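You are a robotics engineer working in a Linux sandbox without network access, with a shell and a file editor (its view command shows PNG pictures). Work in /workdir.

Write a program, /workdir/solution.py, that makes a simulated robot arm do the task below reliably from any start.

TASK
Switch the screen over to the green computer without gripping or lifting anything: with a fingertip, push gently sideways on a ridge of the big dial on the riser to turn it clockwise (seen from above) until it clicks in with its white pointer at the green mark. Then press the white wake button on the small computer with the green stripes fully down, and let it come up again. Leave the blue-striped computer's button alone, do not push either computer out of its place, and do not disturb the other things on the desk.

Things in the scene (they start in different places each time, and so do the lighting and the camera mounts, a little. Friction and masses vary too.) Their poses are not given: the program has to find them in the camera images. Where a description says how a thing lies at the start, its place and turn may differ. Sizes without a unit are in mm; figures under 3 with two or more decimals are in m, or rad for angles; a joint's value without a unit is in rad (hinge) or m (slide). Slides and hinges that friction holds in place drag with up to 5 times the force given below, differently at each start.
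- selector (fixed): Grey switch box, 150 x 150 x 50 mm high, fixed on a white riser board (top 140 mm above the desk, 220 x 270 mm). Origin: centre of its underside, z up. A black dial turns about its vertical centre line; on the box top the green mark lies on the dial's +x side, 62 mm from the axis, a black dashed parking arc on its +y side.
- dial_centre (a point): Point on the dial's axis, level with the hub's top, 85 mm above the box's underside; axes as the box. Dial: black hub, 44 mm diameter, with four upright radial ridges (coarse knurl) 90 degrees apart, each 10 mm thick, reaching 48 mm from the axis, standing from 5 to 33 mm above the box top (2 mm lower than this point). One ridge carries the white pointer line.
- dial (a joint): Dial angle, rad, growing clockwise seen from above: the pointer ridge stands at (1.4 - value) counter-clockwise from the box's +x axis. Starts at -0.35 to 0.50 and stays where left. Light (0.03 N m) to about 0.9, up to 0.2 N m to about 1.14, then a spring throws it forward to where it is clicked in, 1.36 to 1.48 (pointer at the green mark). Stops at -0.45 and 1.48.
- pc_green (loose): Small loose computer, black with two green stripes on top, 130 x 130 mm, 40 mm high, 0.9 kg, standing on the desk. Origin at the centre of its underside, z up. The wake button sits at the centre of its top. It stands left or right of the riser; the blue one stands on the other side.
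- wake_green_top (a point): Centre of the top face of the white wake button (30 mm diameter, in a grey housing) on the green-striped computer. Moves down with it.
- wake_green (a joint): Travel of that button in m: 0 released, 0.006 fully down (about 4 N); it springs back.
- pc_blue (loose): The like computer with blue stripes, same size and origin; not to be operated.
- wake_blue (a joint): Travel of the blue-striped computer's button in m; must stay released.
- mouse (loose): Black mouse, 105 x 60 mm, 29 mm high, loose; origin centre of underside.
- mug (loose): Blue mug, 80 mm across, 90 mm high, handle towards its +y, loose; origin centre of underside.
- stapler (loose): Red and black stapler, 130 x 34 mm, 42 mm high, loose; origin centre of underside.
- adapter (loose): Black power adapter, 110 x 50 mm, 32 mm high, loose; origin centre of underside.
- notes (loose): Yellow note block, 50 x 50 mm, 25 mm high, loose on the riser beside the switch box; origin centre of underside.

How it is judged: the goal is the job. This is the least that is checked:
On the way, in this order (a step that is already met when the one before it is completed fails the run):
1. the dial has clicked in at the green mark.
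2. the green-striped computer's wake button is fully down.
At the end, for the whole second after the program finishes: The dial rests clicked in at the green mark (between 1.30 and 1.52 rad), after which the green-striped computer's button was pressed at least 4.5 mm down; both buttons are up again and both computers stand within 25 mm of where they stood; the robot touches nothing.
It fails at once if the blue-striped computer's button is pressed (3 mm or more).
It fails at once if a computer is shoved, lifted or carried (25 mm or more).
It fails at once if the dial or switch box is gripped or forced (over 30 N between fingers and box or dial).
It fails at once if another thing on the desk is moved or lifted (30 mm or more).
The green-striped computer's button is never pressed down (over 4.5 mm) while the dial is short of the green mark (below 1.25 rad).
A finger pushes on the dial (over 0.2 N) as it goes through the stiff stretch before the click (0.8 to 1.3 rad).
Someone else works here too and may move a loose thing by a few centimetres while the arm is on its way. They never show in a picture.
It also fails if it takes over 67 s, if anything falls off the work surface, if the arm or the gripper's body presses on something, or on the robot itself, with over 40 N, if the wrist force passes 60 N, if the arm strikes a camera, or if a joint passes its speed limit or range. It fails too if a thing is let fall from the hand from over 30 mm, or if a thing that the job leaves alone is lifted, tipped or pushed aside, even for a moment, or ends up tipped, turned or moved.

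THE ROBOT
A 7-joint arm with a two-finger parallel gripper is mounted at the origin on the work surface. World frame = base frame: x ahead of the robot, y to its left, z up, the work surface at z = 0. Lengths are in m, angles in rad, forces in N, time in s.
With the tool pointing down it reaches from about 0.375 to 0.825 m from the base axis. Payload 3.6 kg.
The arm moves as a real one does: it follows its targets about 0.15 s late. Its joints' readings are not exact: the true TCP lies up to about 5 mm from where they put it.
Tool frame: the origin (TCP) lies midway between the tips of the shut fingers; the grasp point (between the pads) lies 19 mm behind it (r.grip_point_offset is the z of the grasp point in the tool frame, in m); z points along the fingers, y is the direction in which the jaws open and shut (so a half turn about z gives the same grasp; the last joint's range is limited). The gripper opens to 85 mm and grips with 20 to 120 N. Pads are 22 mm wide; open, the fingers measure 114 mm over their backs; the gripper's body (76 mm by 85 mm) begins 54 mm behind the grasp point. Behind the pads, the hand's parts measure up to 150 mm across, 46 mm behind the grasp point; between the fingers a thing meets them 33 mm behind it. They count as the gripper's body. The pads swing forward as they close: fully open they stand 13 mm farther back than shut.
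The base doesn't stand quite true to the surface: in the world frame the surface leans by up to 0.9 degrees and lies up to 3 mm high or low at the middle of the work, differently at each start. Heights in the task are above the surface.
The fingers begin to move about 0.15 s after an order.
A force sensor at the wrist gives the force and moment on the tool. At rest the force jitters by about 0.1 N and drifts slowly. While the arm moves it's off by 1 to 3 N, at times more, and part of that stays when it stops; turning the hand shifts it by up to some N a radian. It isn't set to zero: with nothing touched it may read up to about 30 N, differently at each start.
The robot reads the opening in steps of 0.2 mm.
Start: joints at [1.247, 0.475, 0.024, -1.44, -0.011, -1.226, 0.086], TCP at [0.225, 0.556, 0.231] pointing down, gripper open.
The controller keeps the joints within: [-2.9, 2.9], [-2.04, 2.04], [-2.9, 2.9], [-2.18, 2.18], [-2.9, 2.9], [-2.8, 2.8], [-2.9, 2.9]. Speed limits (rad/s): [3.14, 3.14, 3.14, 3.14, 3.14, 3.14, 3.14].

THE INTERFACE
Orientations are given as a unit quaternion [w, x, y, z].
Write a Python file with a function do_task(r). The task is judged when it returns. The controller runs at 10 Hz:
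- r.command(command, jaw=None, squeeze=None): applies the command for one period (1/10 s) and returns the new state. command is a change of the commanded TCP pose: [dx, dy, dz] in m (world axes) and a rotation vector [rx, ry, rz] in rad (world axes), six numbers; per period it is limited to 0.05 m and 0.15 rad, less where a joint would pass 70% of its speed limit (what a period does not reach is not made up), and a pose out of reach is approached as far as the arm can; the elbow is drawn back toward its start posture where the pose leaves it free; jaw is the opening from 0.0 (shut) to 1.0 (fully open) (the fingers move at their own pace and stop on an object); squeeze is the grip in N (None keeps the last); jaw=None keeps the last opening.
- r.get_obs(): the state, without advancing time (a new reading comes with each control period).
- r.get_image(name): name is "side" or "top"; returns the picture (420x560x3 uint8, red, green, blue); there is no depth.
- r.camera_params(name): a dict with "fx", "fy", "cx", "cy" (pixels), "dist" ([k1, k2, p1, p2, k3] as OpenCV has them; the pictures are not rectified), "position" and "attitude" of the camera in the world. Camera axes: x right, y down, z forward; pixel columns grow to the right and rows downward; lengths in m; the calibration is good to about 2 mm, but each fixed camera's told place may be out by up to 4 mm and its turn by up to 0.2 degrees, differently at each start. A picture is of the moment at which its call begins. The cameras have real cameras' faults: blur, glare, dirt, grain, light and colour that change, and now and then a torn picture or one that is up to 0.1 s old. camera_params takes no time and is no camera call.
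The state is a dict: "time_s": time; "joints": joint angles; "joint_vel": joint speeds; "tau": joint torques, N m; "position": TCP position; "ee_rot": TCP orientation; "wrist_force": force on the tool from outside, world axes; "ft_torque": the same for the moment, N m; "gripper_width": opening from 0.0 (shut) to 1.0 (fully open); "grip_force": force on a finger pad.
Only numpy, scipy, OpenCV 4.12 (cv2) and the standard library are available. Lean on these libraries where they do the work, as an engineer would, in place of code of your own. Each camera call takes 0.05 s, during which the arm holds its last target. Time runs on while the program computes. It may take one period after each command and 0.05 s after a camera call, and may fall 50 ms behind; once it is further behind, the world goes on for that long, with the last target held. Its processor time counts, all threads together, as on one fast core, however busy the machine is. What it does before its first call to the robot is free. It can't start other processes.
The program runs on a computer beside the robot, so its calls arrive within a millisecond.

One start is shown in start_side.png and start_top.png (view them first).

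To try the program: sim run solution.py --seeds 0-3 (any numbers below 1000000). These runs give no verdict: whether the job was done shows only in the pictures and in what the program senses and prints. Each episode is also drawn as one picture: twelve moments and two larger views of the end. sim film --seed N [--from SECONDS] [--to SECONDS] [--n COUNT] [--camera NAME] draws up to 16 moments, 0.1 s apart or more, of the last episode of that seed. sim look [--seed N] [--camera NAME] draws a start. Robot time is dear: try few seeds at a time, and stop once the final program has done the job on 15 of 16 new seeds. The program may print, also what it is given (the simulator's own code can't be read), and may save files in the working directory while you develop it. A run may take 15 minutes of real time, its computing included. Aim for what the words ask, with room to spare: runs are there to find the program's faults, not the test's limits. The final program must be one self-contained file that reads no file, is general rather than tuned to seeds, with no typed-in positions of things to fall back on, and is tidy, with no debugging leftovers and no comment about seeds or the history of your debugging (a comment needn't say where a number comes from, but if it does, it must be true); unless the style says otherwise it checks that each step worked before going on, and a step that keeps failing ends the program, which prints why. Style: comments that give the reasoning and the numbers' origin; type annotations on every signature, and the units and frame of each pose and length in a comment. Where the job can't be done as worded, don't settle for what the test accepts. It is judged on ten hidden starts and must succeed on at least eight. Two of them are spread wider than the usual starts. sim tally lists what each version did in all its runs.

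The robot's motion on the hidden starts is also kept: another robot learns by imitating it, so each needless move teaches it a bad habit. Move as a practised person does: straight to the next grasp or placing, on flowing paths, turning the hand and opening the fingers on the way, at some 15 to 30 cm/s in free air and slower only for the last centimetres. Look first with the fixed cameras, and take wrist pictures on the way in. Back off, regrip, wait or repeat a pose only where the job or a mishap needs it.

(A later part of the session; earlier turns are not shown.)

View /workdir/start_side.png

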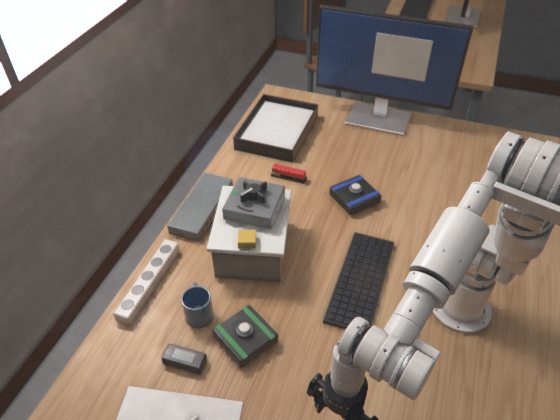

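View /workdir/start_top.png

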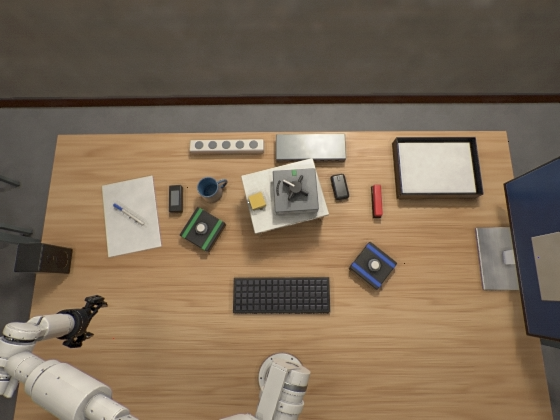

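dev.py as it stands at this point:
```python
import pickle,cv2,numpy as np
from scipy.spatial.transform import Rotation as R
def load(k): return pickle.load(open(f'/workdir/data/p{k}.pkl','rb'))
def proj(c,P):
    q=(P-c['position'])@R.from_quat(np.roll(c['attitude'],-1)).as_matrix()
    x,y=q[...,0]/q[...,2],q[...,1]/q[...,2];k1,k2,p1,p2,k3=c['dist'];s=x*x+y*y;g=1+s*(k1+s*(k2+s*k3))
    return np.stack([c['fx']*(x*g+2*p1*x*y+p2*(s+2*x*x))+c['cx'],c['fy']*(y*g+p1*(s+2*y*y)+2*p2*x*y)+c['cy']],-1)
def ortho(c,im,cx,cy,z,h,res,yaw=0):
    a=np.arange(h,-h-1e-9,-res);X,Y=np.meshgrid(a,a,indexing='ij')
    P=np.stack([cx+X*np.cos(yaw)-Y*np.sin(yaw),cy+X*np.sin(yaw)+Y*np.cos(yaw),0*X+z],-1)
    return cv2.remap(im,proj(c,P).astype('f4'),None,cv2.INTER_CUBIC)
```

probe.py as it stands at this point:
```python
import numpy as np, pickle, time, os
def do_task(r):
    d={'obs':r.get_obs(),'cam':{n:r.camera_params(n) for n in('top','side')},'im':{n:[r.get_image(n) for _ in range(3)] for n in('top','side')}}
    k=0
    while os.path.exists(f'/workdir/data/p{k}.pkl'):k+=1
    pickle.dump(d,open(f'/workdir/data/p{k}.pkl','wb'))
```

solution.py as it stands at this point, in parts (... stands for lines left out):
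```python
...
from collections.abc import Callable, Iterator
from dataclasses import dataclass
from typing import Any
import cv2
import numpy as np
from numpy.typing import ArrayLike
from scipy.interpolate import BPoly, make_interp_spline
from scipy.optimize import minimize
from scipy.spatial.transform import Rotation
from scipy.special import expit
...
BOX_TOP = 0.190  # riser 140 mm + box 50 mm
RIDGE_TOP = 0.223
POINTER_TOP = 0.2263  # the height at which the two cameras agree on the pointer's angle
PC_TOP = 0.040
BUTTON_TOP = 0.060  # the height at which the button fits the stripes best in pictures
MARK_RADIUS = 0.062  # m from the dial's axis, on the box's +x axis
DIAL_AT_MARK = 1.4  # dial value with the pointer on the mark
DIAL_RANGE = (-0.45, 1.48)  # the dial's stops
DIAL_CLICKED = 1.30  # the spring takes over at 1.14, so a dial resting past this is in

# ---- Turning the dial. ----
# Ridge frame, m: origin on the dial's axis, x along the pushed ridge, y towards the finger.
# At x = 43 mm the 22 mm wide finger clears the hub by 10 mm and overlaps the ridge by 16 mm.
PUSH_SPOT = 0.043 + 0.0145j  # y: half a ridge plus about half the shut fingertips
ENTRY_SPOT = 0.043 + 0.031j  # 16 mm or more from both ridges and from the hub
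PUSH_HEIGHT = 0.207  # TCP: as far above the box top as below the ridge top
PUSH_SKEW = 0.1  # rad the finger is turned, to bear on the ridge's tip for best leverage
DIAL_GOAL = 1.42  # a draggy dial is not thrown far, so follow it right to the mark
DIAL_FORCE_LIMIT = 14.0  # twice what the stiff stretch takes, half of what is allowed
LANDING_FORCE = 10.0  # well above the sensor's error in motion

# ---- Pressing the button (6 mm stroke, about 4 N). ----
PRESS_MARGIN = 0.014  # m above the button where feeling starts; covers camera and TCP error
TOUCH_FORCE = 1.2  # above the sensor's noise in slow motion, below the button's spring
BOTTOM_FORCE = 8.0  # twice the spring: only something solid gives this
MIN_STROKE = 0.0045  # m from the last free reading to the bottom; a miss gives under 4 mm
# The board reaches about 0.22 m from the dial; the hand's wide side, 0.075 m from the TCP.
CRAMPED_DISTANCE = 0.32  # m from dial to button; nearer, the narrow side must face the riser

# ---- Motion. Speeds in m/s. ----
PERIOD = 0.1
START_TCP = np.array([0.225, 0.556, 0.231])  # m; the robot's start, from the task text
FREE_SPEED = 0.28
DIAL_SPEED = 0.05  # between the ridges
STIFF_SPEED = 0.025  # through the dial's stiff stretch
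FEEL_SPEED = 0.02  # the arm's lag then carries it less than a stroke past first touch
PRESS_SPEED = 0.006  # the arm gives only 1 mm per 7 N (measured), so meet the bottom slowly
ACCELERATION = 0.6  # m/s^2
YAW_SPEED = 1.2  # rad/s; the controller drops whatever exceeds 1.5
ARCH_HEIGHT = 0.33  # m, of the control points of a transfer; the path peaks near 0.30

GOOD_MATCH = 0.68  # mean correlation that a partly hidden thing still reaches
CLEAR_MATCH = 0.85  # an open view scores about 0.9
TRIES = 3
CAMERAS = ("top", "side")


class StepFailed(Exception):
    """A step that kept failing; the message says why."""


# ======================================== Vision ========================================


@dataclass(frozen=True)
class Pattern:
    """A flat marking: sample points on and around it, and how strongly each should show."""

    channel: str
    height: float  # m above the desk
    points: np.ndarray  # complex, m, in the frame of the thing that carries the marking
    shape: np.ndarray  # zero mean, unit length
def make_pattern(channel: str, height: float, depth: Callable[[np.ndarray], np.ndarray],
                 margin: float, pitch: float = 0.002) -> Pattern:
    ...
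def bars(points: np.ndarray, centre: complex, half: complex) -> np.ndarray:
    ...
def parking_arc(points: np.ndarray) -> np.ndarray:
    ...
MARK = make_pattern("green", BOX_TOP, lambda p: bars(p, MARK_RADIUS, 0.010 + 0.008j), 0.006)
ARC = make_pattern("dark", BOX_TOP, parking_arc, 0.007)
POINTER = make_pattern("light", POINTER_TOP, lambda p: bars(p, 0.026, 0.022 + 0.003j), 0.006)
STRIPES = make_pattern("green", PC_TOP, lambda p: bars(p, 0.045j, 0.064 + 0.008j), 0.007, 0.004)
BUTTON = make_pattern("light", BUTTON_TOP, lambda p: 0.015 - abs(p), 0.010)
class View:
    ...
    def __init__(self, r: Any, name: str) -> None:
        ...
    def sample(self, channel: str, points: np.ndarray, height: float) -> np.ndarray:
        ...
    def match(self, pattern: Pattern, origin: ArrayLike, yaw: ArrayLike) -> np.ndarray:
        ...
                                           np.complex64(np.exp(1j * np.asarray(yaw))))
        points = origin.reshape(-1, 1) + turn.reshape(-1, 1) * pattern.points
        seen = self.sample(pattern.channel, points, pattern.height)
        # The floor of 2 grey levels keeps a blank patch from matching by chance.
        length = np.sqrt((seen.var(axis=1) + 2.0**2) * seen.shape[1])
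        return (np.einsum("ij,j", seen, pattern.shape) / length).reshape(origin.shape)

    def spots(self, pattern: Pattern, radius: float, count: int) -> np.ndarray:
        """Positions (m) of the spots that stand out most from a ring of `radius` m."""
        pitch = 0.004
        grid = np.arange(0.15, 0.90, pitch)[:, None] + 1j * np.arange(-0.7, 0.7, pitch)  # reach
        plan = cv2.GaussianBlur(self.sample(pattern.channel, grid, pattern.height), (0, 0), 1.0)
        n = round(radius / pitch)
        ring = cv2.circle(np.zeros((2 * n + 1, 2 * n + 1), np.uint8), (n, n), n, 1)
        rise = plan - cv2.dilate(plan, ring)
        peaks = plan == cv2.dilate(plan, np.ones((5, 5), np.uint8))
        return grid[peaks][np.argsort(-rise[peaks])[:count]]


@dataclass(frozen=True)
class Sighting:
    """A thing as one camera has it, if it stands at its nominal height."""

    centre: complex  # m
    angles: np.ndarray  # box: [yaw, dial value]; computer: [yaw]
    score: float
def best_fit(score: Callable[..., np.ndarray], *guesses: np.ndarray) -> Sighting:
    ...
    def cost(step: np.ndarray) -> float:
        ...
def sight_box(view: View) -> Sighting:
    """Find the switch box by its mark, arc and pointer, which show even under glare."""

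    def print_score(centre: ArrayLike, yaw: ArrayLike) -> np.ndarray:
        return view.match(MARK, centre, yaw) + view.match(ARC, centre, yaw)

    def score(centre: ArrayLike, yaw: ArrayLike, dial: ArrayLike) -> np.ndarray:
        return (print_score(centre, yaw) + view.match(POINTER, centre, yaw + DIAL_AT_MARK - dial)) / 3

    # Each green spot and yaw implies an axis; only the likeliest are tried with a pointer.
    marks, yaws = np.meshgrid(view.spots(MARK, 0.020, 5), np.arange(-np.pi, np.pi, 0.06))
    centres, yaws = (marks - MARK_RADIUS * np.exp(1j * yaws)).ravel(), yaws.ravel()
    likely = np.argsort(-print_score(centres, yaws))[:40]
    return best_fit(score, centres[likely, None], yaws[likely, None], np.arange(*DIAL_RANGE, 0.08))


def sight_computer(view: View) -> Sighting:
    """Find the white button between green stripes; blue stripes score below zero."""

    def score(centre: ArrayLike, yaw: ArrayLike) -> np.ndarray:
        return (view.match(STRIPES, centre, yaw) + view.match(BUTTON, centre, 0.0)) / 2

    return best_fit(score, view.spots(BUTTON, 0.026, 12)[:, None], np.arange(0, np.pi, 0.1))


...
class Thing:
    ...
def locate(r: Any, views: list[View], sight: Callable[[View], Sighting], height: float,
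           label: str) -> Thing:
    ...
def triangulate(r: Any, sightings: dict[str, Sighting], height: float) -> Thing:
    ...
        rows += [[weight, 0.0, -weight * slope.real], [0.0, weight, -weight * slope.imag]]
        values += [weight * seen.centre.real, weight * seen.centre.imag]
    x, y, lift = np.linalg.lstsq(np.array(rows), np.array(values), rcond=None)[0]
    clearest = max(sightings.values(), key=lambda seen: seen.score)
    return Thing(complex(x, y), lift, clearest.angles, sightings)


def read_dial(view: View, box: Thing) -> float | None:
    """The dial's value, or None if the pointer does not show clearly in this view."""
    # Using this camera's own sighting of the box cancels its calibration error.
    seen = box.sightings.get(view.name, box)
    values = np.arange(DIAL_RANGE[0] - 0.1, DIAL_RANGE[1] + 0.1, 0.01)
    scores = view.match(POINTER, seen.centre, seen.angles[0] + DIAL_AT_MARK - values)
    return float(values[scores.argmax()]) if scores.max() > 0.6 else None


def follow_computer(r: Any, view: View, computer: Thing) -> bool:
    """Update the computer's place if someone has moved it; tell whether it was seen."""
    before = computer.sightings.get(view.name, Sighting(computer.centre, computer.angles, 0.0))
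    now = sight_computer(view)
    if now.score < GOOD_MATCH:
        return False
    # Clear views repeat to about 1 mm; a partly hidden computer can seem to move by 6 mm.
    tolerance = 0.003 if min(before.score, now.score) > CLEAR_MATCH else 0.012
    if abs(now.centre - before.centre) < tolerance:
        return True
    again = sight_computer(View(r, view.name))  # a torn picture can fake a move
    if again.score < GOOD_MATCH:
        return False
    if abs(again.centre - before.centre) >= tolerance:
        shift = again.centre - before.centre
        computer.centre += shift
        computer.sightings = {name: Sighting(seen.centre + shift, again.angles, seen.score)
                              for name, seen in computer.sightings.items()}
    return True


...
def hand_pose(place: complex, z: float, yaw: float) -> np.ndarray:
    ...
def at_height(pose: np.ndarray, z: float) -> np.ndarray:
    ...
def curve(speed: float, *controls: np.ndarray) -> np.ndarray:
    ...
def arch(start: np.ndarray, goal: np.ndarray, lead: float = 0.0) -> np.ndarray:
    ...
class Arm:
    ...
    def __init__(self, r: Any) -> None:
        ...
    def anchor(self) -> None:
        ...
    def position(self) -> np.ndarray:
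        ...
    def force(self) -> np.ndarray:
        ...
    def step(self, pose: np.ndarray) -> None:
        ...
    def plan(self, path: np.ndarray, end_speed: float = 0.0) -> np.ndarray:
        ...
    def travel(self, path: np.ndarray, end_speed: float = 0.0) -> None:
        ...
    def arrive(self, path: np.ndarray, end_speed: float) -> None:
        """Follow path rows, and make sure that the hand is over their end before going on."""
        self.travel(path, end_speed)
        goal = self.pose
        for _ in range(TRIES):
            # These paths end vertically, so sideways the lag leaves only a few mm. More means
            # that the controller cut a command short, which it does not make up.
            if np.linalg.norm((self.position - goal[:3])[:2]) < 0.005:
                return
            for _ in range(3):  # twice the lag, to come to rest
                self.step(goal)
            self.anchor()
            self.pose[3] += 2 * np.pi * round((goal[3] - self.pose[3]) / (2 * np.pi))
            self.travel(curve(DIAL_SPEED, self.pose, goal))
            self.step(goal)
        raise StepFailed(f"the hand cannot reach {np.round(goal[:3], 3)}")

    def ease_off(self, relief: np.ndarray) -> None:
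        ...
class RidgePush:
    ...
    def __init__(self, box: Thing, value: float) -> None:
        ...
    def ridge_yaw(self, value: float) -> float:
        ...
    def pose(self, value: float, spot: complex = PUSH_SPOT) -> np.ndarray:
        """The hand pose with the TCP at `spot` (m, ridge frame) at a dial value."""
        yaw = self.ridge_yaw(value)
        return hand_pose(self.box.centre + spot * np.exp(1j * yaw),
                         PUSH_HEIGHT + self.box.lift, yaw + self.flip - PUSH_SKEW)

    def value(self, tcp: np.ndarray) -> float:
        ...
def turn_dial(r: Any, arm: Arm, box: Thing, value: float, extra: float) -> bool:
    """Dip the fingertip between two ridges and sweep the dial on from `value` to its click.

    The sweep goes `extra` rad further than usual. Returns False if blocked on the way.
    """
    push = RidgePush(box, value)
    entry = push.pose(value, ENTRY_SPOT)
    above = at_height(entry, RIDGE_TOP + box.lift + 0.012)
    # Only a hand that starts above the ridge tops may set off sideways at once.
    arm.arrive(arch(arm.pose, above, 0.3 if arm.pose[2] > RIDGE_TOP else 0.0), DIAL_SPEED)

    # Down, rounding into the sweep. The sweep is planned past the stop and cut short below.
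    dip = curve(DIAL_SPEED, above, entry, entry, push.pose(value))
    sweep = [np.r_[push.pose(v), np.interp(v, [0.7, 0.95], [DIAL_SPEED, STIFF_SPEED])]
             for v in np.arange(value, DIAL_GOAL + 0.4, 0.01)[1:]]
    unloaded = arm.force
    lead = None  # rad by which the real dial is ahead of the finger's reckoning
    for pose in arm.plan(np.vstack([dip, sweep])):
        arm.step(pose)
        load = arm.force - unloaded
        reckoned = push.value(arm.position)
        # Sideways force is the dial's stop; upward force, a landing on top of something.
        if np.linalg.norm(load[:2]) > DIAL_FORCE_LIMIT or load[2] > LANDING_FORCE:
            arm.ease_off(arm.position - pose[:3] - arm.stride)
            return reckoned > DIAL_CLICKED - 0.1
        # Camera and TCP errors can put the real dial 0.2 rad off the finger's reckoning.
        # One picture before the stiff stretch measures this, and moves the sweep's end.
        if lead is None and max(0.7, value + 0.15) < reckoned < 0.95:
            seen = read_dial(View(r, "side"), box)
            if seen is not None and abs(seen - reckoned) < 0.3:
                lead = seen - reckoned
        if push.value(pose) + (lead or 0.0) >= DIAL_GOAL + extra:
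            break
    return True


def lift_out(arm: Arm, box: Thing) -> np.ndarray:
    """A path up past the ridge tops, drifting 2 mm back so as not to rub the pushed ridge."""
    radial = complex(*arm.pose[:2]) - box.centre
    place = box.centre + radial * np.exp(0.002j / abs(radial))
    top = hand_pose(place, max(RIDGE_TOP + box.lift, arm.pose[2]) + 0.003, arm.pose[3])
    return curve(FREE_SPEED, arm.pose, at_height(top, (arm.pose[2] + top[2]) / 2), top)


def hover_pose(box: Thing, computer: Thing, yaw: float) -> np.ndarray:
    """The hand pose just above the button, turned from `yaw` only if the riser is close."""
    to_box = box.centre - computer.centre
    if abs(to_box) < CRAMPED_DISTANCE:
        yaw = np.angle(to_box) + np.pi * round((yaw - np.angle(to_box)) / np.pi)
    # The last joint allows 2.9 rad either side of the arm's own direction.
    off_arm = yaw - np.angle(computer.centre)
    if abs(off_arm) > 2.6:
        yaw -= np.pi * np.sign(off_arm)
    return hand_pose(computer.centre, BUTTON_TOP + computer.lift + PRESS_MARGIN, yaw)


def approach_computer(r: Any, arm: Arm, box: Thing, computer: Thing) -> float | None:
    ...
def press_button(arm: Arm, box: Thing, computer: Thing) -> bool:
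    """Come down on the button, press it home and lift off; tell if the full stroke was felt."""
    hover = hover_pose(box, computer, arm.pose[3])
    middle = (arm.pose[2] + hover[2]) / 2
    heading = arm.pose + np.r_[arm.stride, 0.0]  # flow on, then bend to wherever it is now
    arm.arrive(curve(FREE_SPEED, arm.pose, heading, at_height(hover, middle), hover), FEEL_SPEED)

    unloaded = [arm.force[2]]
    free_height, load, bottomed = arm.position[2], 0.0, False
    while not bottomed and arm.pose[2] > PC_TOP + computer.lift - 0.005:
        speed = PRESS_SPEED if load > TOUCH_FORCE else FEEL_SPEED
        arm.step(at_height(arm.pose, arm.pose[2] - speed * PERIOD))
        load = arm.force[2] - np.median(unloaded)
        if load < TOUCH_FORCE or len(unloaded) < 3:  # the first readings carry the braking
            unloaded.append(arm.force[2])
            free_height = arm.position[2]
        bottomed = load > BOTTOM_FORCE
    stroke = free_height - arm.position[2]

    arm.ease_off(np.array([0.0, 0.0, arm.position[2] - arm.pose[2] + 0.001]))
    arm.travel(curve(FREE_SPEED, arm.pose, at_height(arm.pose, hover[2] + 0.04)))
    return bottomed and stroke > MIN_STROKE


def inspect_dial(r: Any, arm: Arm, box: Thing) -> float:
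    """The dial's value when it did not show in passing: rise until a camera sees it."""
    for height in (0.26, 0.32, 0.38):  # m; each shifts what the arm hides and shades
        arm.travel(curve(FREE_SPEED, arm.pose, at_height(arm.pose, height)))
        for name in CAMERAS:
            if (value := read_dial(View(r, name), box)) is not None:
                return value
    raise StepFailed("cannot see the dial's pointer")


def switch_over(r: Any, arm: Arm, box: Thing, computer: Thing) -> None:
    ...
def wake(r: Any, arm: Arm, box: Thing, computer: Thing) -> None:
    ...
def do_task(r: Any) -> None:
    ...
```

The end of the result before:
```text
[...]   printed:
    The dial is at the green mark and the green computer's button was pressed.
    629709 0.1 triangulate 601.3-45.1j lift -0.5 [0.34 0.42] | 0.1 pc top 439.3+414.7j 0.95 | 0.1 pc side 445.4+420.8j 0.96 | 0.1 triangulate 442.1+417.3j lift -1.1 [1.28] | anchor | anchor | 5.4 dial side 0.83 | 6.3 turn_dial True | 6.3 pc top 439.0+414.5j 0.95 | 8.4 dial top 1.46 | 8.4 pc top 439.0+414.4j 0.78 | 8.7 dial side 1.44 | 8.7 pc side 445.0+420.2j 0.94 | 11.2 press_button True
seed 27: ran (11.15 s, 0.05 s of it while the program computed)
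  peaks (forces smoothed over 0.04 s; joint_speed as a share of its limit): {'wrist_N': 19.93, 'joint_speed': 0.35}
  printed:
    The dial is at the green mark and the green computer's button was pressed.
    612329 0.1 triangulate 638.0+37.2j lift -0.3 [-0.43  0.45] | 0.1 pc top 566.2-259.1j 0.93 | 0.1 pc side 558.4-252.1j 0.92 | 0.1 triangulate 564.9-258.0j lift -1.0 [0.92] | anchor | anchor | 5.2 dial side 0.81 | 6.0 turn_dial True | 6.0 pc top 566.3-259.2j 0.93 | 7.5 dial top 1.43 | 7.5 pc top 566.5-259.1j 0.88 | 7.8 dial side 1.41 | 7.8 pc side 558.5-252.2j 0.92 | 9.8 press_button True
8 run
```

```bash
cd /workdir; cat > an3.py <<'E'
import sys,pickle,numpy as np
np.set_printoptions(precision=1,suppress=True,linewidth=200)
for t in sys.argv[1:]:
    d=pickle.load(open(f'data/r{t}.pkl','rb'));L=d['log']
    C=np.cumsum([c[:3] for c,_ in L],0)+[.225,.556,.231];P=np.array([o['position'] for _,o in L]);F=np.array([o['wrist_force'] for _,o in L])
    i=np.argmax((C[:,2]<.2385)&(np.arange(len(C))>10));j=i+3+np.argmax(C[i+3:,2]>.24)
    D=F[i:j]-F[i];k=F[j:,2].argmax()+j
    free=[n for n in range(k-12,k) if F[n,2]-np.median(F[k-16:k-10,2])<1.2]
    print(t,'dial Fxy max',np.linalg.norm(D[:,:2],axis=1).max().round(1),'Fz',D[:,2].min().round(1),D[:,2].max().round(1),'lagerr',((P[i-1:i+2]-(C[i-2:i+1]+C[i-3:i])/2)[:,:2]*1000).ravel(),'press',F[k-12:k+1,2]-np.median(F[k-16:k-10,2]),'z',round(P[k,2]*1000,1),'stroke',round((P[free[-1],2]-P[k,2])*1000,1) if free else None)
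E
python3 an3.py 949096 377585 400069 202208 415265 069411 629709 612329; python3 -c "
from dev import *
T=[]
for t in ('069411','415265','400069'):
  d=pickle.load(open(f'data/r{t}.pkl','rb'));c=complex(d['ev'][0].split()[2])/1000
  u=proj(d['cams']['side'],np.array([c.real,c.imag,.225])).astype(int)
  I=[i for n,_,i in d['ims'] if n=='side'];I=[I[0],I[1],I[-2],I[-1]]
  T.append(np.hstack([cv2.resize(i[u[1]-45:u[1]+30,u[0]-38:u[0]+38],None,fx=5,fy=5,interpolation=cv2.INTER_CUBIC) for i in I]))
cv2.imwrite('/tmp/a.png',np.vstack(T)[...,::-1])"
```

View /tmp/a.png

```text
949096 dial Fxy max 6.4 Fz -4.8 1.2 lagerr [-4.5 -3.2 -3.9 -2.4 -0.9 -1.2] press [ 0.1 -0.2  0.7  0.3  1.5  2.1  3.   3.9  4.3  4.6 13.5 19.1 20.8] z 63.1 stroke 10.7
377585 dial Fxy max 9.6 Fz -4.7 1.9 lagerr [-3.7 -6.3 -1.4 -3.9 -0.9 -2.3] press [-1.2 -0.2  0.1 -0.1  0.5  1.1  1.4  1.9  2.5  3.7  4.2 18.9 21.2] z 63.4 stroke 11.8
400069 dial Fxy max 7.6 Fz -4.2 1.8 lagerr [-2.8 -8.3 -2.5 -3.8 -0.5 -0.8] press [ 0.  -0.   0.2 -0.2  0.7  1.8  2.7  2.8  3.5  6.8 11.2 13.6 14.8] z 57.3 stroke 6.3
202208 dial Fxy max 7.6 Fz -3.3 1.2 lagerr [-3.8 -4.4 -2.9 -2.9 -0.3 -1. ] press [ 0.9 -1.  -0.7 -0.7 -2.3 -0.8 -0.5 -0.5  1.3  3.1  3.7 16.1 18.6] z 64.5 stroke 6.9
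415265 dial Fxy max 6.5 Fz -2.4 0.8 lagerr [-3.7 -4.2 -3.3 -3.4 -0.5 -1.3] press [ 1.1  1.1  1.2  1.   1.   2.3  3.7  3.7  4.1  5.  10.  13.5 18. ] z 55.7 stroke 6.6
069411 dial Fxy max 8.1 Fz -3.5 1.2 lagerr [-5.3 -5.1 -5.  -3.5 -1.4 -1.8] press [ 0.3 -0.   0.5  0.9  2.9  2.7  3.1  3.8  4.1  6.2  9.2 10.4 10.8] z 59.4 stroke 7.4
629709 dial Fxy max 6.2 Fz -2.6 2.3 lagerr [-4.1 -5.7 -3.3 -3.  -0.4 -1.4] press [-0.2  0.2  0.2  0.5  0.5  0.6  1.7  2.7  3.5  3.2  6.6 10.3 11.6] z 55.9 stroke 6.2
612329 dial Fxy max 8.9 Fz -1.5 2.2 lagerr [-3.6 -7.6 -2.5 -4.3 -0.2 -1.3] press [-0.3 -0.6 -0.1 -1.1 -0.8 -0.9 -0.6 -0.1  1.   1.9  2.8  8.8 19.2] z 59.8 stroke 5.2
```

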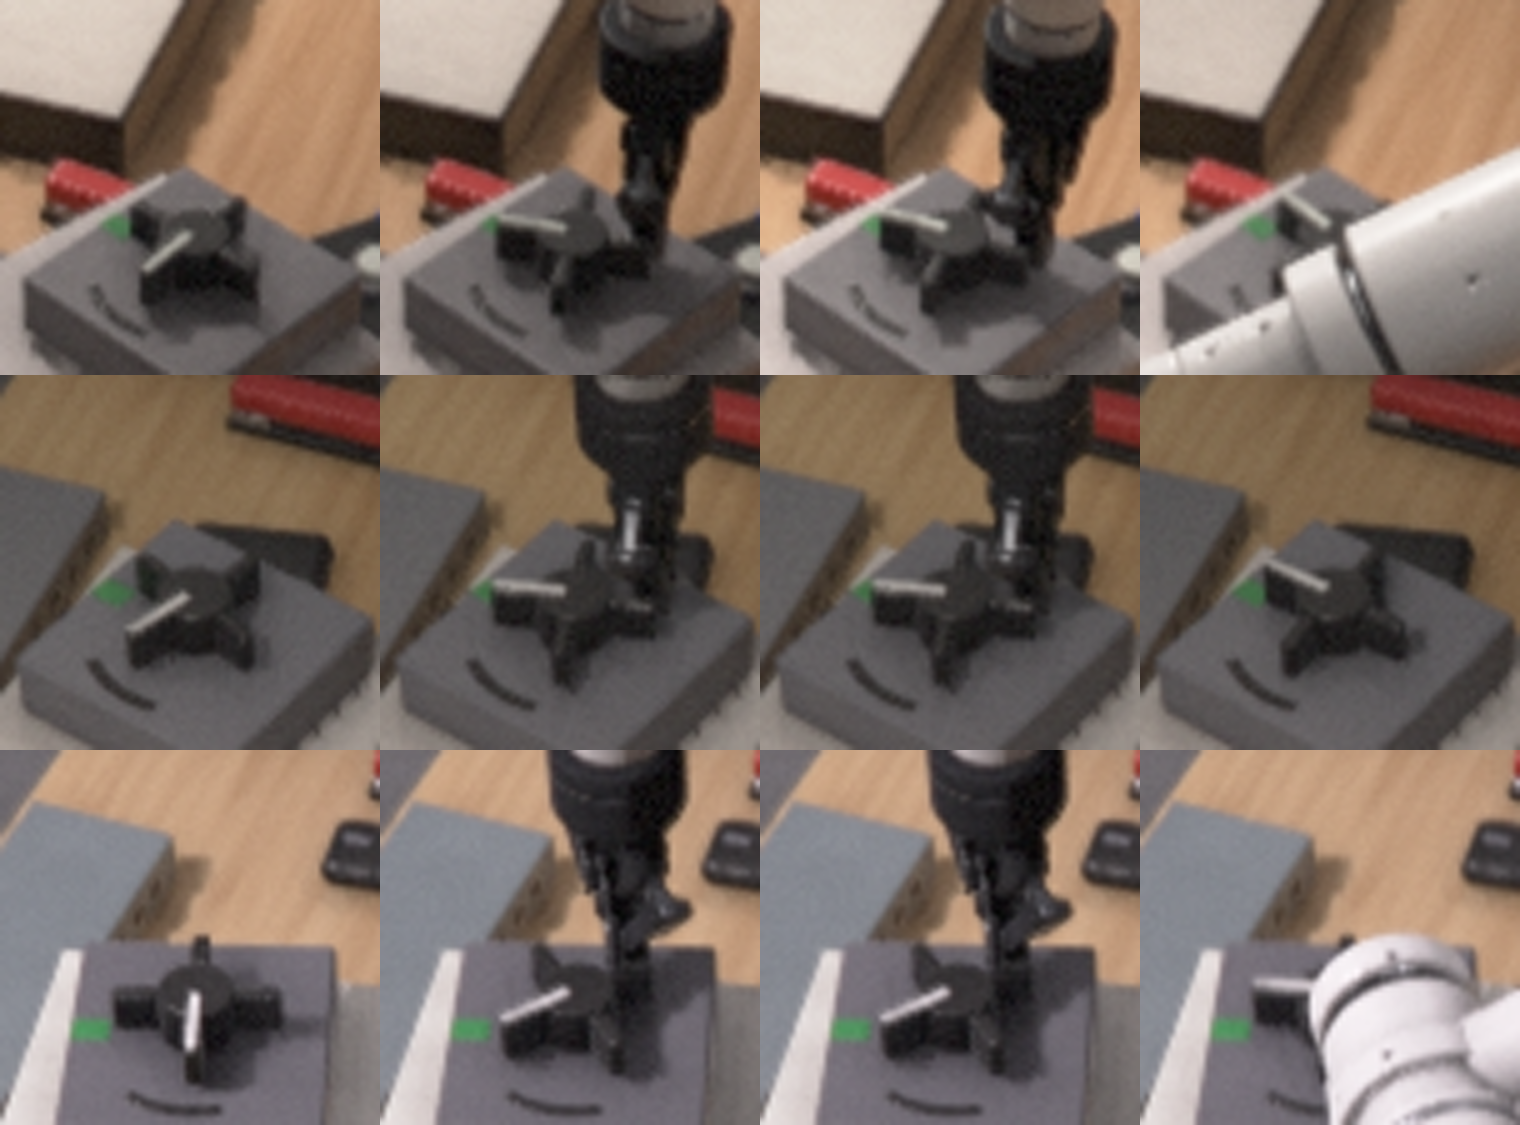

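```bash
cd /workdir; cat > t3.py <<'E'
import glob,pickle,numpy as np,cv2,dataclasses
import solution as S
class Fake:
    def __init__(s,c,i):s.c=c;s.i=i
    def camera_params(s,n):return s.c[n]
    def get_image(s,n):return s.i
def sets():
    for f in sorted(glob.glob('data/r*.pkl')):
        d=pickle.load(open(f,'rb'));yield f,d['cams'],d['ims']
    d=pickle.load(open('data/e1.pkl','rb'));p=pickle.load(open('data/p7.pkl','rb'))
    yield 'e1',d['cams'],[(n,0,p['im'][n][0]) for n in S.CAMERAS]+[('side',l['obs']['time_s'],l['im']['side']) for l in d['log'] if l['im']][4:14]
P2=dataclasses.replace(S.POINTER,channel='line')
A=np.arange(-.55,1.58,.01)
for f,c,ims in sets():
    b={n:S.sight_box(S.View(Fake(c,i),n)) for n,_,i in ims[:2]};o=''
    for n,t,i in ims[2:]:
        v=S.View(Fake(c,i),n);v.channels['line']=cv2.morphologyEx(v.channels['light'],cv2.MORPH_TOPHAT,cv2.getStructuringElement(cv2.MORPH_ELLIPSE,(7,7)))
        o+=f' | {n[0]}'
        for P in(S.POINTER,P2):
            m=v.match(P,b[n].centre,b[n].angles[0]+1.4-A);o+=f' {A[m.argmax()]:.2f}({m.max()*100:.0f})'
    print(f[-10:],o)
E
python3 t3.py; python3 - <<'E'
import pickle,numpy as np
np.set_printoptions(precision=1,suppress=True,linewidth=200)
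for t in '949096 377585 202208 415265 612329 069411'.split():
    L=pickle.load(open(f'/workdir/data/r{t}.pkl','rb'))['log']
    i=[n for n,(c,o) in enumerate(L) if abs(c[2]+.002)<1e-9][0]
    print(t);print(np.array([[o['position'][2]*1000,o['wrist_force'][2]-L[i-1][1]['wrist_force'][2],c[2]*1000] for c,o in L[i-3:-4]]).T)
E
```

```text
069411.pkl  | s 0.88(49) 0.89(55) | s 0.96(46) 0.98(53) | s 0.98(47) 0.99(52) | s 1.03(43) 1.04(42) | t 0.22(37) -0.44(22) | t 1.46(86) 1.46(92) | s 1.50(57) 1.50(63)
202208.pkl  | s 0.79(77) 0.77(70) | t 0.13(24) -0.21(11) | t 1.46(88) 1.45(94) | s 1.46(75) 1.46(78)
377585.pkl  | s 0.94(65) 0.94(75) | t 1.32(43) 1.33(48) | t 1.39(90) 1.40(91) | s 1.40(75) 1.39(86)
400069.pkl  | s 0.80(80) 0.80(80) | t 1.53(41) 1.50(45) | t 1.45(94) 1.45(96) | s 1.44(22) 1.44(48)
415265.pkl  | s 0.91(71) 0.91(77) | t 1.20(25) 1.24(32) | t 1.36(90) 1.36(91) | s 1.36(68) 1.36(73)
531601.pkl  | s 0.82(70) 0.81(68) | t 1.25(23) 1.28(33) | t 1.35(95) 1.34(95) | s 1.34(71) 1.34(79)
538441.pkl  | s 0.76(79) 0.75(77) | t 1.57(37) 1.57(31) | t 1.39(94) 1.39(95) | t 1.39(94) 1.39(95) | s 1.38(83) 1.38(82) | s 1.38(85) 1.37(84)
612329.pkl  | s 0.81(76) 0.79(81) | t 1.39(41) 1.39(43) | t 1.43(86) 1.44(89) | s 1.41(84) 1.40(90)
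629709.pkl  | s 0.83(79) 0.83(81) | t 1.30(39) 0.54(28) | t 1.46(95) 1.46(94) | s 1.44(72) 1.43(69)
675439.pkl  | s 0.73(75) 0.73(75) | t 0.08(14) 1.09(17) | t 1.46(84) 1.47(89) | s 1.43(72) 1.43(72)
851218.pkl  | s 0.75(85) 0.74(83) | t 1.57(45) 1.57(9) | t 1.42(91) 1.41(86) | s 1.45(81) 1.42(64)
949096.pkl  | s 0.75(60) 0.73(53) | t -0.53(22) -0.54(34) | t 1.48(93) 1.48(93) | s 1.50(83) 1.49(81)
e1  | s 0.44(89) 0.44(93) | s 0.71(85) 0.71(80) | s 0.90(72) 0.89(64) | s 1.03(62) 1.00(63) | s 1.34(49) 1.33(53) | s 1.48(39) 1.40(43) | s 1.54(39) 1.47(42) | s 1.52(39) 1.48(43) | s 1.54(39) 1.49(43) | s 1.51(45) 1.47(46)
949096
[[117.4  99.7  86.5  78.2  73.8  70.8  68.5  66.6  65.4  64.5  63.7  63.3  63.1  63.1  63.6]
 [  1.6   0.3   0.    0.9   0.5   1.7   2.3   3.2   4.1   4.5   4.8  13.7  19.3  21.    4.6]
 [-15.9 -10.3  -4.7  -2.   -2.   -2.   -2.   -0.6  -0.6  -0.6  -0.6  -0.6   0.9   2.8   8.3]]
377585
[[119.6 101.2  88.1  79.7  75.2  72.3  69.8  67.8  65.8  64.3  63.5  63.4  63.6  64.6]
 [ -0.2   0.1   0.    0.6   1.2   1.4   2.    2.6   3.7   4.3  18.9  21.2  12.4   4. ]
 [-16.4 -10.7  -4.9  -2.   -2.   -2.   -2.   -2.   -0.6  -0.6  -0.6   2.    2.8   8.3]]
202208
[[120.5 101.6  87.8  78.8  74.   71.4  69.   66.8  64.9  64.6  64.5  64.6  65.1]
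 [  1.7   1.6   0.    1.6   1.8   1.8   3.6   5.4   6.1  18.4  20.9  18.3   5.1]
 [-16.9 -10.9  -5.   -2.   -0.6  -2.   -2.   -0.6  -0.6  -0.6  -0.    2.7   8.1]]
415265
[[115.5  97.9  85.1  77.5  73.6  71.   68.6  66.5  64.3  62.3  60.5  58.7  57.6  56.8  56.1  55.9  55.8  55.7  55.9  58.5]
 [  2.5  -0.8   0.    0.7   0.6   1.7   1.7   1.8   1.6   1.6   2.9   4.3   4.4   4.7   5.6  10.7  14.2  18.6  11.3   3.8]
 [-15.8 -10.3  -4.7  -2.   -2.   -2.   -2.   -2.   -2.   -2.   -2.   -0.6  -0.6  -0.6  -0.6  -0.6   0.7   2.4   7.1  11.9]]
612329
[[117.5  99.7  86.3  77.6  72.8  69.7  67.1  65.   63.   61.4  60.1  59.8  59.9  60.4]
 [  0.5   1.    0.    0.3   0.2   0.4   1.    2.1   3.    3.9   9.8  20.3  17.9   4.6]
 [-15.9 -10.3  -4.7  -2.   -2.   -2.   -2.   -2.   -0.6  -0.6  -0.6  -0.1   2.9   8.6]]
069411
[[114.4  96.6  83.6  75.8  71.8  69.1  66.8  64.7  62.9  61.7  60.9  60.2  59.6  59.5  59.4  59.4  59.5]
 [ -1.5  -0.5   0.    0.2  -0.    0.5   0.9   2.9   2.7   3.1   3.8   4.1   6.2   9.2  10.4  10.8   7.3]
 [-16.  -10.4  -4.8  -2.   -2.   -2.   -2.   -2.   -0.6  -0.6  -0.6  -0.6  -0.6  -0.6   1.    2.9   8.8]]
```

```bash
cd /workdir; head -8 edit.py > edit2.py; cat >> edit2.py <<'E'
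rep("PUSH_HEIGHT = 0.207  # TCP: as far above the box top as below the ridge top",
    "PUSH_HEIGHT = 0.205  # fingertip: 15 mm above the box top, 18 mm below the ridge top")
rep("DIAL_GOAL = 1.42  # a draggy dial is not thrown far, so follow it right to the mark",
    "DIAL_GOAL = 1.44  # a draggy dial is not thrown far; the lagging finger ends near the mark")
rep("PERIOD = 0.1\n","PERIOD = 0.1\nTIP_DROP = 0.005  # m; on average the fingertip touches this far below the TCP reading (measured)\n")
rep("PUSH_HEIGHT + self.box.lift, yaw + self.flip - PUSH_SKEW)","PUSH_HEIGHT + self.box.lift + TIP_DROP, yaw + self.flip - PUSH_SKEW)")
between("MIN_STROKE =","# The board reaches","SPRING_FORCE = 1.5  # half of what the spring gives near the bottom; a miss gives nothing\n")
rep("GOOD_MATCH = 0.68  # mean correlation that a partly hidden thing still reaches","GOOD_MATCH = 0.66  # mean correlation that a partly hidden thing still reaches")
between('def sight_computer','@dataclass\nclass Thing','''def sight_computer(view: View, near: complex | None = None) -> Sighting:
    """Find the white button between green stripes, anywhere or close to `near` (m)."""

    def score(centre: ArrayLike, yaw: ArrayLike) -> np.ndarray:
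        # The geometric mean needs both cues, so the blue computer's button cannot pass.
        stripes, button = view.match(STRIPES, centre, yaw), view.match(BUTTON, centre, 0.0)
        return np.sqrt(np.maximum(stripes, 0) * np.maximum(button, 0))

    # 0.12 m covers a move of a few centimetres, and is far short of the other computer.
    area = REACH if near is None else (near - (0.12 + 0.12j), near + (0.12 + 0.12j))
    return best_fit(score, view.spots(BUTTON, area, 0.026, 12)[:, None], np.arange(0, np.pi, 0.1))


''')
rep('''    def spots(self, pattern: Pattern, radius: float, count: int) -> np.ndarray:
        """Positions (m) of the spots that stand out most from a ring of `radius` m."""
        pitch = 0.004
        grid = np.arange(0.15, 0.90, pitch)[:, None] + 1j * np.arange(-0.7, 0.7, pitch)  # reach
''','''    def spots(self, pattern: Pattern, area: tuple[complex, complex], radius: float,
              count: int) -> np.ndarray:
        """The spots (m) between two corners that stand out most from a ring of `radius` m."""
        (low, high), pitch = area, 0.004
        grid = (np.arange(low.real, high.real, pitch)[:, None]
                + 1j * np.arange(low.imag, high.imag, pitch))
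''')
rep("view.spots(MARK, 0.020, 5)","view.spots(MARK, REACH, 0.020, 5)")
rep("TRIES = 3\n","REACH = (0.10 - 0.75j, 0.90 + 0.75j)  # m; corners of the searched area ahead of the robot\nTRIES = 3\n")
rep("now = sight_computer(view)","now = sight_computer(view, before.centre)")
rep("sight_computer(View(r, view.name))","sight_computer(View(r, view.name), before.centre)")
rep('''def read_dial(view: View, box: Thing) -> float | None:
    """The dial's value, or None if the pointer does not show clearly in this view."""''',
'''def read_dial(view: View, box: Thing, least: float = 0.6) -> float | None:
    """The dial's value, or None if the pointer correlates less than `least` in this view.

    An arm in front of the dial can reach 0.45 by chance; a shaded pointer can sink to 0.4.
    """''')
rep("scores.max() > 0.6","scores.max() > least")
rep('''    above = at_height(entry, RIDGE_TOP + box.lift + 0.012)
    # Only a hand that starts above the ridge tops may set off sideways at once.
    arm.arrive(arch(arm.pose, above, 0.3 if arm.pose[2] > RIDGE_TOP else 0.0), DIAL_SPEED)
''','''    above = at_height(entry, RIDGE_TOP + box.lift + TIP_DROP + 0.008)
    lined_up = at_height(above, above[2] + 0.02)  # the lagging hand lines up on this last drop
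    # Only a hand that starts above the ridge tops may set off sideways at once.
    over = arch(arm.pose, lined_up, 0.3 if arm.pose[2] > RIDGE_TOP else 0.0)
    arm.arrive(np.vstack([over, curve(2 * DIAL_SPEED, lined_up, above)]), DIAL_SPEED)
''')
rep("goal[:3])[:2]) < 0.005","goal[:3])[:2]) < 0.006")
rep("    lead = None  # rad by which the real dial is ahead of the finger's reckoning\n","    goal, looked = DIAL_GOAL + extra, False\n")
between("        if lead is None and","    return True\n\n\ndef lift_out",'''        if not looked and max(0.7, value + 0.15) < reckoned < 0.95:
            # A faint pointer will do here, since it must also lie near the reckoned angle.
            seen, looked = read_dial(View(r, "side"), box, least=0.4), True
            if seen is not None and abs(seen - reckoned) < 0.3:
                goal -= seen - reckoned
        if push.value(pose) >= goal:
            break
''')
rep("max(RIDGE_TOP + box.lift, arm.pose[2]) + 0.003, arm.pose[3])","max(RIDGE_TOP + box.lift + TIP_DROP, arm.pose[2] + 0.005), arm.pose[3])")
rep("BUTTON_TOP + computer.lift + PRESS_MARGIN","BUTTON_TOP + computer.lift + TIP_DROP + PRESS_MARGIN")
between("    unloaded = [arm.force[2]]","def inspect_dial",'''    heights, forces = [arm.position[2]], [arm.force[2]]
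    unloaded, load = forces[:], 0.0
    while load < BOTTOM_FORCE and arm.pose[2] > PC_TOP + computer.lift:
        speed = PRESS_SPEED if load > TOUCH_FORCE else FEEL_SPEED
        arm.step(at_height(arm.pose, arm.pose[2] - speed * PERIOD))
        heights.append(arm.position[2])
        forces.append(arm.force[2])
        if len(unloaded) < 4:  # still clear of the highest button to be expected
            unloaded.append(forces[-1])
        load = forces[-1] - np.median(unloaded)

    arm.ease_off(np.array([0.0, 0.0, arm.position[2] - arm.pose[2] + 0.001]))
    arm.travel(curve(FREE_SPEED, arm.pose, at_height(arm.pose, hover[2] + 0.04)))
    return load >= BOTTOM_FORCE and felt_spring(np.array(heights), np.array(forces))


def felt_spring(heights: np.ndarray, forces: np.ndarray) -> bool:
    """Whether a descent to a hard stop (TCP heights, upward forces) ran down the button.

    Only the button pushes back before the stop; its housing and the case are hard at once.
    The comparison is with readings just above the stroke, since the sensor's offset wanders.
    """
    above_stop = heights - heights[-1]
    sprung, free = forces[above_stop > 0.001], forces[above_stop > 0.007]
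    return len(free) > 0 and sprung[-1] - np.median(free[-3:]) > SPRING_FORCE


''')
open('solution.py','w').write(s)
E
python3 edit2.py
cat > t4.py <<'E'
import glob,pickle,numpy as np,time
import solution as S
class Fake:
    def __init__(s,c,i):s.c=c;s.i=i
    def camera_params(s,n):return s.c[n]
    def get_image(s,n):return s.i
lo=[];blue=[]
for k in range(16):
    d=pickle.load(open(f'data/p{k}.pkl','rb'))
    for n in S.CAMERAS:
        for i in d['im'][n]:
            v=S.View(Fake(d['cam'],i),n);b=S.sight_box(v);p=S.sight_computer(v);lo.append((b.score,p.score))
        blue.append(S.sight_computer(v,.45-.35j*np.sign(p.centre.imag)).score)
print('min scores',np.min(lo,0),'blue max',max(blue))
for f in sorted(glob.glob('data/r*.pkl')):
    d=pickle.load(open(f,'rb'));b={n:S.sight_computer(S.View(Fake(d['cams'],i),n)) for n,_,i in d['ims'][:2]}
    o=[(n,S.sight_computer(S.View(Fake(d['cams'],i),n),b[n].centre)) for n,_,i in d['ims'][2:]]
    print(f,*[f"{n[0]} {s.score:.2f}/{abs(s.centre-b[n].centre)*1000:.0f}" for n,s in o])
E
python3 t4.py
cat > inject.txt <<'E'
# Development only: fake faults, picked by the camera mount so that they vary by start.
_pb=press_button;_ap=approach_computer;_td=turn_dial;_n=[0,0]
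def _shift(c,d):
    c.centre+=d;c.sightings={n:Sighting(s.centre+d,s.angles,s.score) for n,s in c.sightings.items()}
MODE=__MODE__
def press_button(arm,box,c):
    _n[0]+=1
    if _n[0]==1 and MODE=='miss':_shift(c,0.03+0.02j)
    if _n[0]==1 and MODE=='edge':_shift(c,0.012)
    return _pb(arm,box,c)
_fc=follow_computer;_k=[0]
def follow_computer(r,v,c):
    _k[0]+=1
    if MODE=='edge' and _k[0]==3:_shift(c,-0.03+0.03j)
    return _fc(r,v,c)
def turn_dial(r,arm,box,value,extra):
    _n[1]+=1
    return _td(r,arm,box,value,-0.55 if MODE=='miss' and _n[1]==1 else extra)
E
for m in miss edge; do cat solution.py wrap.txt inject.txt | sed "s/__MODE__/'$m'/" > inj_$m.py; done
sim run inj_miss.py --seeds 21-22 | sed 's/sight_computer/pc/g;s/read_dial/dial/g'; sim run inj_edge.py --seeds 23-24 | sed 's/sight_computer/pc/g;s/read_dial/dial/g'
```

```text
min scores [0.78705198 0.78264034] blue max 0.48397311568260193
data/r069411.pkl s 0.94/0 s 0.94/0 s 0.93/0 s 0.94/0 t 0.91/0 t 0.38/97 s 0.93/0
data/r202208.pkl s 0.77/0 t 0.95/0 t 0.33/101 s 0.82/0
data/r377585.pkl s 0.92/0 t 0.94/0 t 0.69/2 s 0.92/0
data/r400069.pkl s 0.96/0 t 0.94/0 t 0.94/0 s 0.96/0
data/r415265.pkl s 0.91/0 t 0.94/0 t 0.62/1 s 0.92/0
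data/r531601.pkl s 0.95/1 t 0.94/1 t 0.66/5 s 0.95/0
data/r538441.pkl s 0.95/0 t 0.94/0 t 0.68/5 t 0.68/5 s 0.95/0 s 0.95/0
data/r612329.pkl s 0.91/0 t 0.93/0 t 0.88/0 s 0.92/0
data/r629709.pkl s 0.95/1 t 0.95/1 t 0.76/1 s 0.94/1
data/r675439.pkl s 0.78/0 t 0.92/0 t 0.62/1 s 0.78/0
data/r851218.pkl s 0.95/0 t 0.93/0 t 0.83/1 s 0.95/0
data/r949096.pkl s 0.90/0 t 0.95/0 t 0.35/139 s 0.89/0
seed 21: ran (18.75 s, 0.05 s of it while the program computed)
  peaks (forces smoothed over 0.04 s; joint_speed as a share of its limit): {'wrist_N': 25.73, 'joint_speed': 0.37}
  printed:
    The dial is at the green mark and the green computer's button was pressed.
    377585 0.1 triangulate 539.3+21.4j lift -0.0 [-0.69  0.22] | 0.1 pc top 477.6-250.8j 0.94 | 0.1 pc side 470.1-253.4j 0.93 | 0.1 triangulate 476.1-251.2j lift 0.2 [1.61] | anchor | 4.7 dial side 0.96 | 4.7 turn_dial True | 4.8 pc top 477.6-250.6j 0.94 | 6.2 dial top 1.02 | 6.2 pc top 477.6-255.6j 0.68 | 6.5 dial side 1.03 | 6.5 pc side 470.2-253.3j 0.92 | 9.9 turn_dial True | 10.0 pc top 477.6-250.7j 0.94 | 11.4 dial top 1.44 | 11.4 pc top 475.7-259.5j 0.49 | 11.7 dial side 1.46 | 11.7 pc side 470.2-253.3j 0.92 | 14.9 press_button False | 14.9 pc top 602.4-337.9j 0.37 | 15.0 pc side 470.3-251.3j 0.82 | 15.1 pc side 470.2-250.8j 0.84 | 17.4 press_button True
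seed 22: ran (21.0 s)
  peaks (forces smoothed over 0.04 s; joint_speed as a share of its limit): {'wrist_N': 12.67, 'joint_speed': 0.37}
  printed:
    The dial is at the green mark and the green computer's button was pressed.
    400069 0.1 triangulate 658.4+43.4j lift -0.8 [ 0.34 -0.16] | 0.1 pc top 484.1+361.0j 0.94 | 0.1 pc side 481.3+364.0j 0.96 | 0.1 triangulate 483.1+362.2j lift -0.8 [0.03] | anchor | 5.2 dial side 0.81 | 5.2 turn_dial True | 5.3 pc top 484.2+361.1j 0.94 | 7.0 dial top 0.94 | 7.0 pc top 484.1+360.9j 0.90 | 7.2 dial side None | 7.2 pc side 481.3+364.0j 0.96 | 11.2 turn_dial True | 11.2 pc top 484.1+361.0j 0.94 | 12.9 dial top 1.47 | 12.9 pc top 484.2+361.0j 0.93 | 13.2 dial side None | 13.2 pc side 481.3+364.0j 0.96 | 16.8 press_button False | 16.8 pc top 483.8+358.9j 0.85 | 16.9 pc top 483.8+358.9j 0.86 | 16.9 pc side 480.5+362.0j 0.92 | 19.7 press_button True
seed 21 drawn, picture: /workdir/pics/film_32_21.png
seed 22 drawn, picture: /workdir/pics/film_32_22.png
2 run
seed 23: ran (11.6 s, 0.05 s of it while the program computed)
  peaks (forces smoothed over 0.04 s; joint_speed as a share of its limit): {'wrist_N': 11.32, 'joint_speed': 0.46}
  printed:
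    The dial is at the green mark and the green computer's button was pressed.
    202208 0.1 triangulate 565.8-40.5j lift -0.2 [0.04 0.23] | 0.1 pc top 541.6-287.9j 0.95 | 0.1 pc side 541.9-287.8j 0.83 | 0.1 triangulate 541.7-287.9j lift -0.0 [1.85] | anchor | 4.9 dial side 0.75 | 5.9 turn_dial True | 6.0 pc top 541.8-288.1j 0.95 | 7.4 dial top 1.44 | 7.4 pc top 572.7-249.3j 0.40 | 7.7 dial side 1.44 | 7.7 pc side 541.8-287.8j 0.83 | 7.7 pc side 541.8-287.8j 0.83 | 10.3 press_button True
seed 24: ran (12.45 s)
  peaks (forces smoothed over 0.04 s; joint_speed as a share of its limit): {'wrist_N': 15.2, 'joint_speed': 0.36}
  printed:
    The dial is at the green mark and the green computer's button was pressed.
    415265 0.1 triangulate 638.4-3.9j lift 2.2 [-0.28  0.03] | 0.1 pc top 493.8-396.5j 0.94 | 0.1 pc side 499.8-406.4j 0.92 | 0.1 triangulate 494.7-397.8j lift 1.2 [2.16] | anchor | 5.2 dial side 0.88 | 5.8 turn_dial True | 5.9 pc top 493.7-397.0j 0.94 | 7.7 dial top 1.37 | 7.7 pc top 494.6-397.8j 0.57 | 7.9 dial side 1.38 | 7.9 pc side 499.9-406.5j 0.92 | 8.0 pc side 499.7-406.5j 0.92 | 11.2 press_button True
seed 23 drawn, picture: /workdir/pics/film_34_23.png
seed 24 drawn, picture: /workdir/pics/film_34_24.png
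2 run
```

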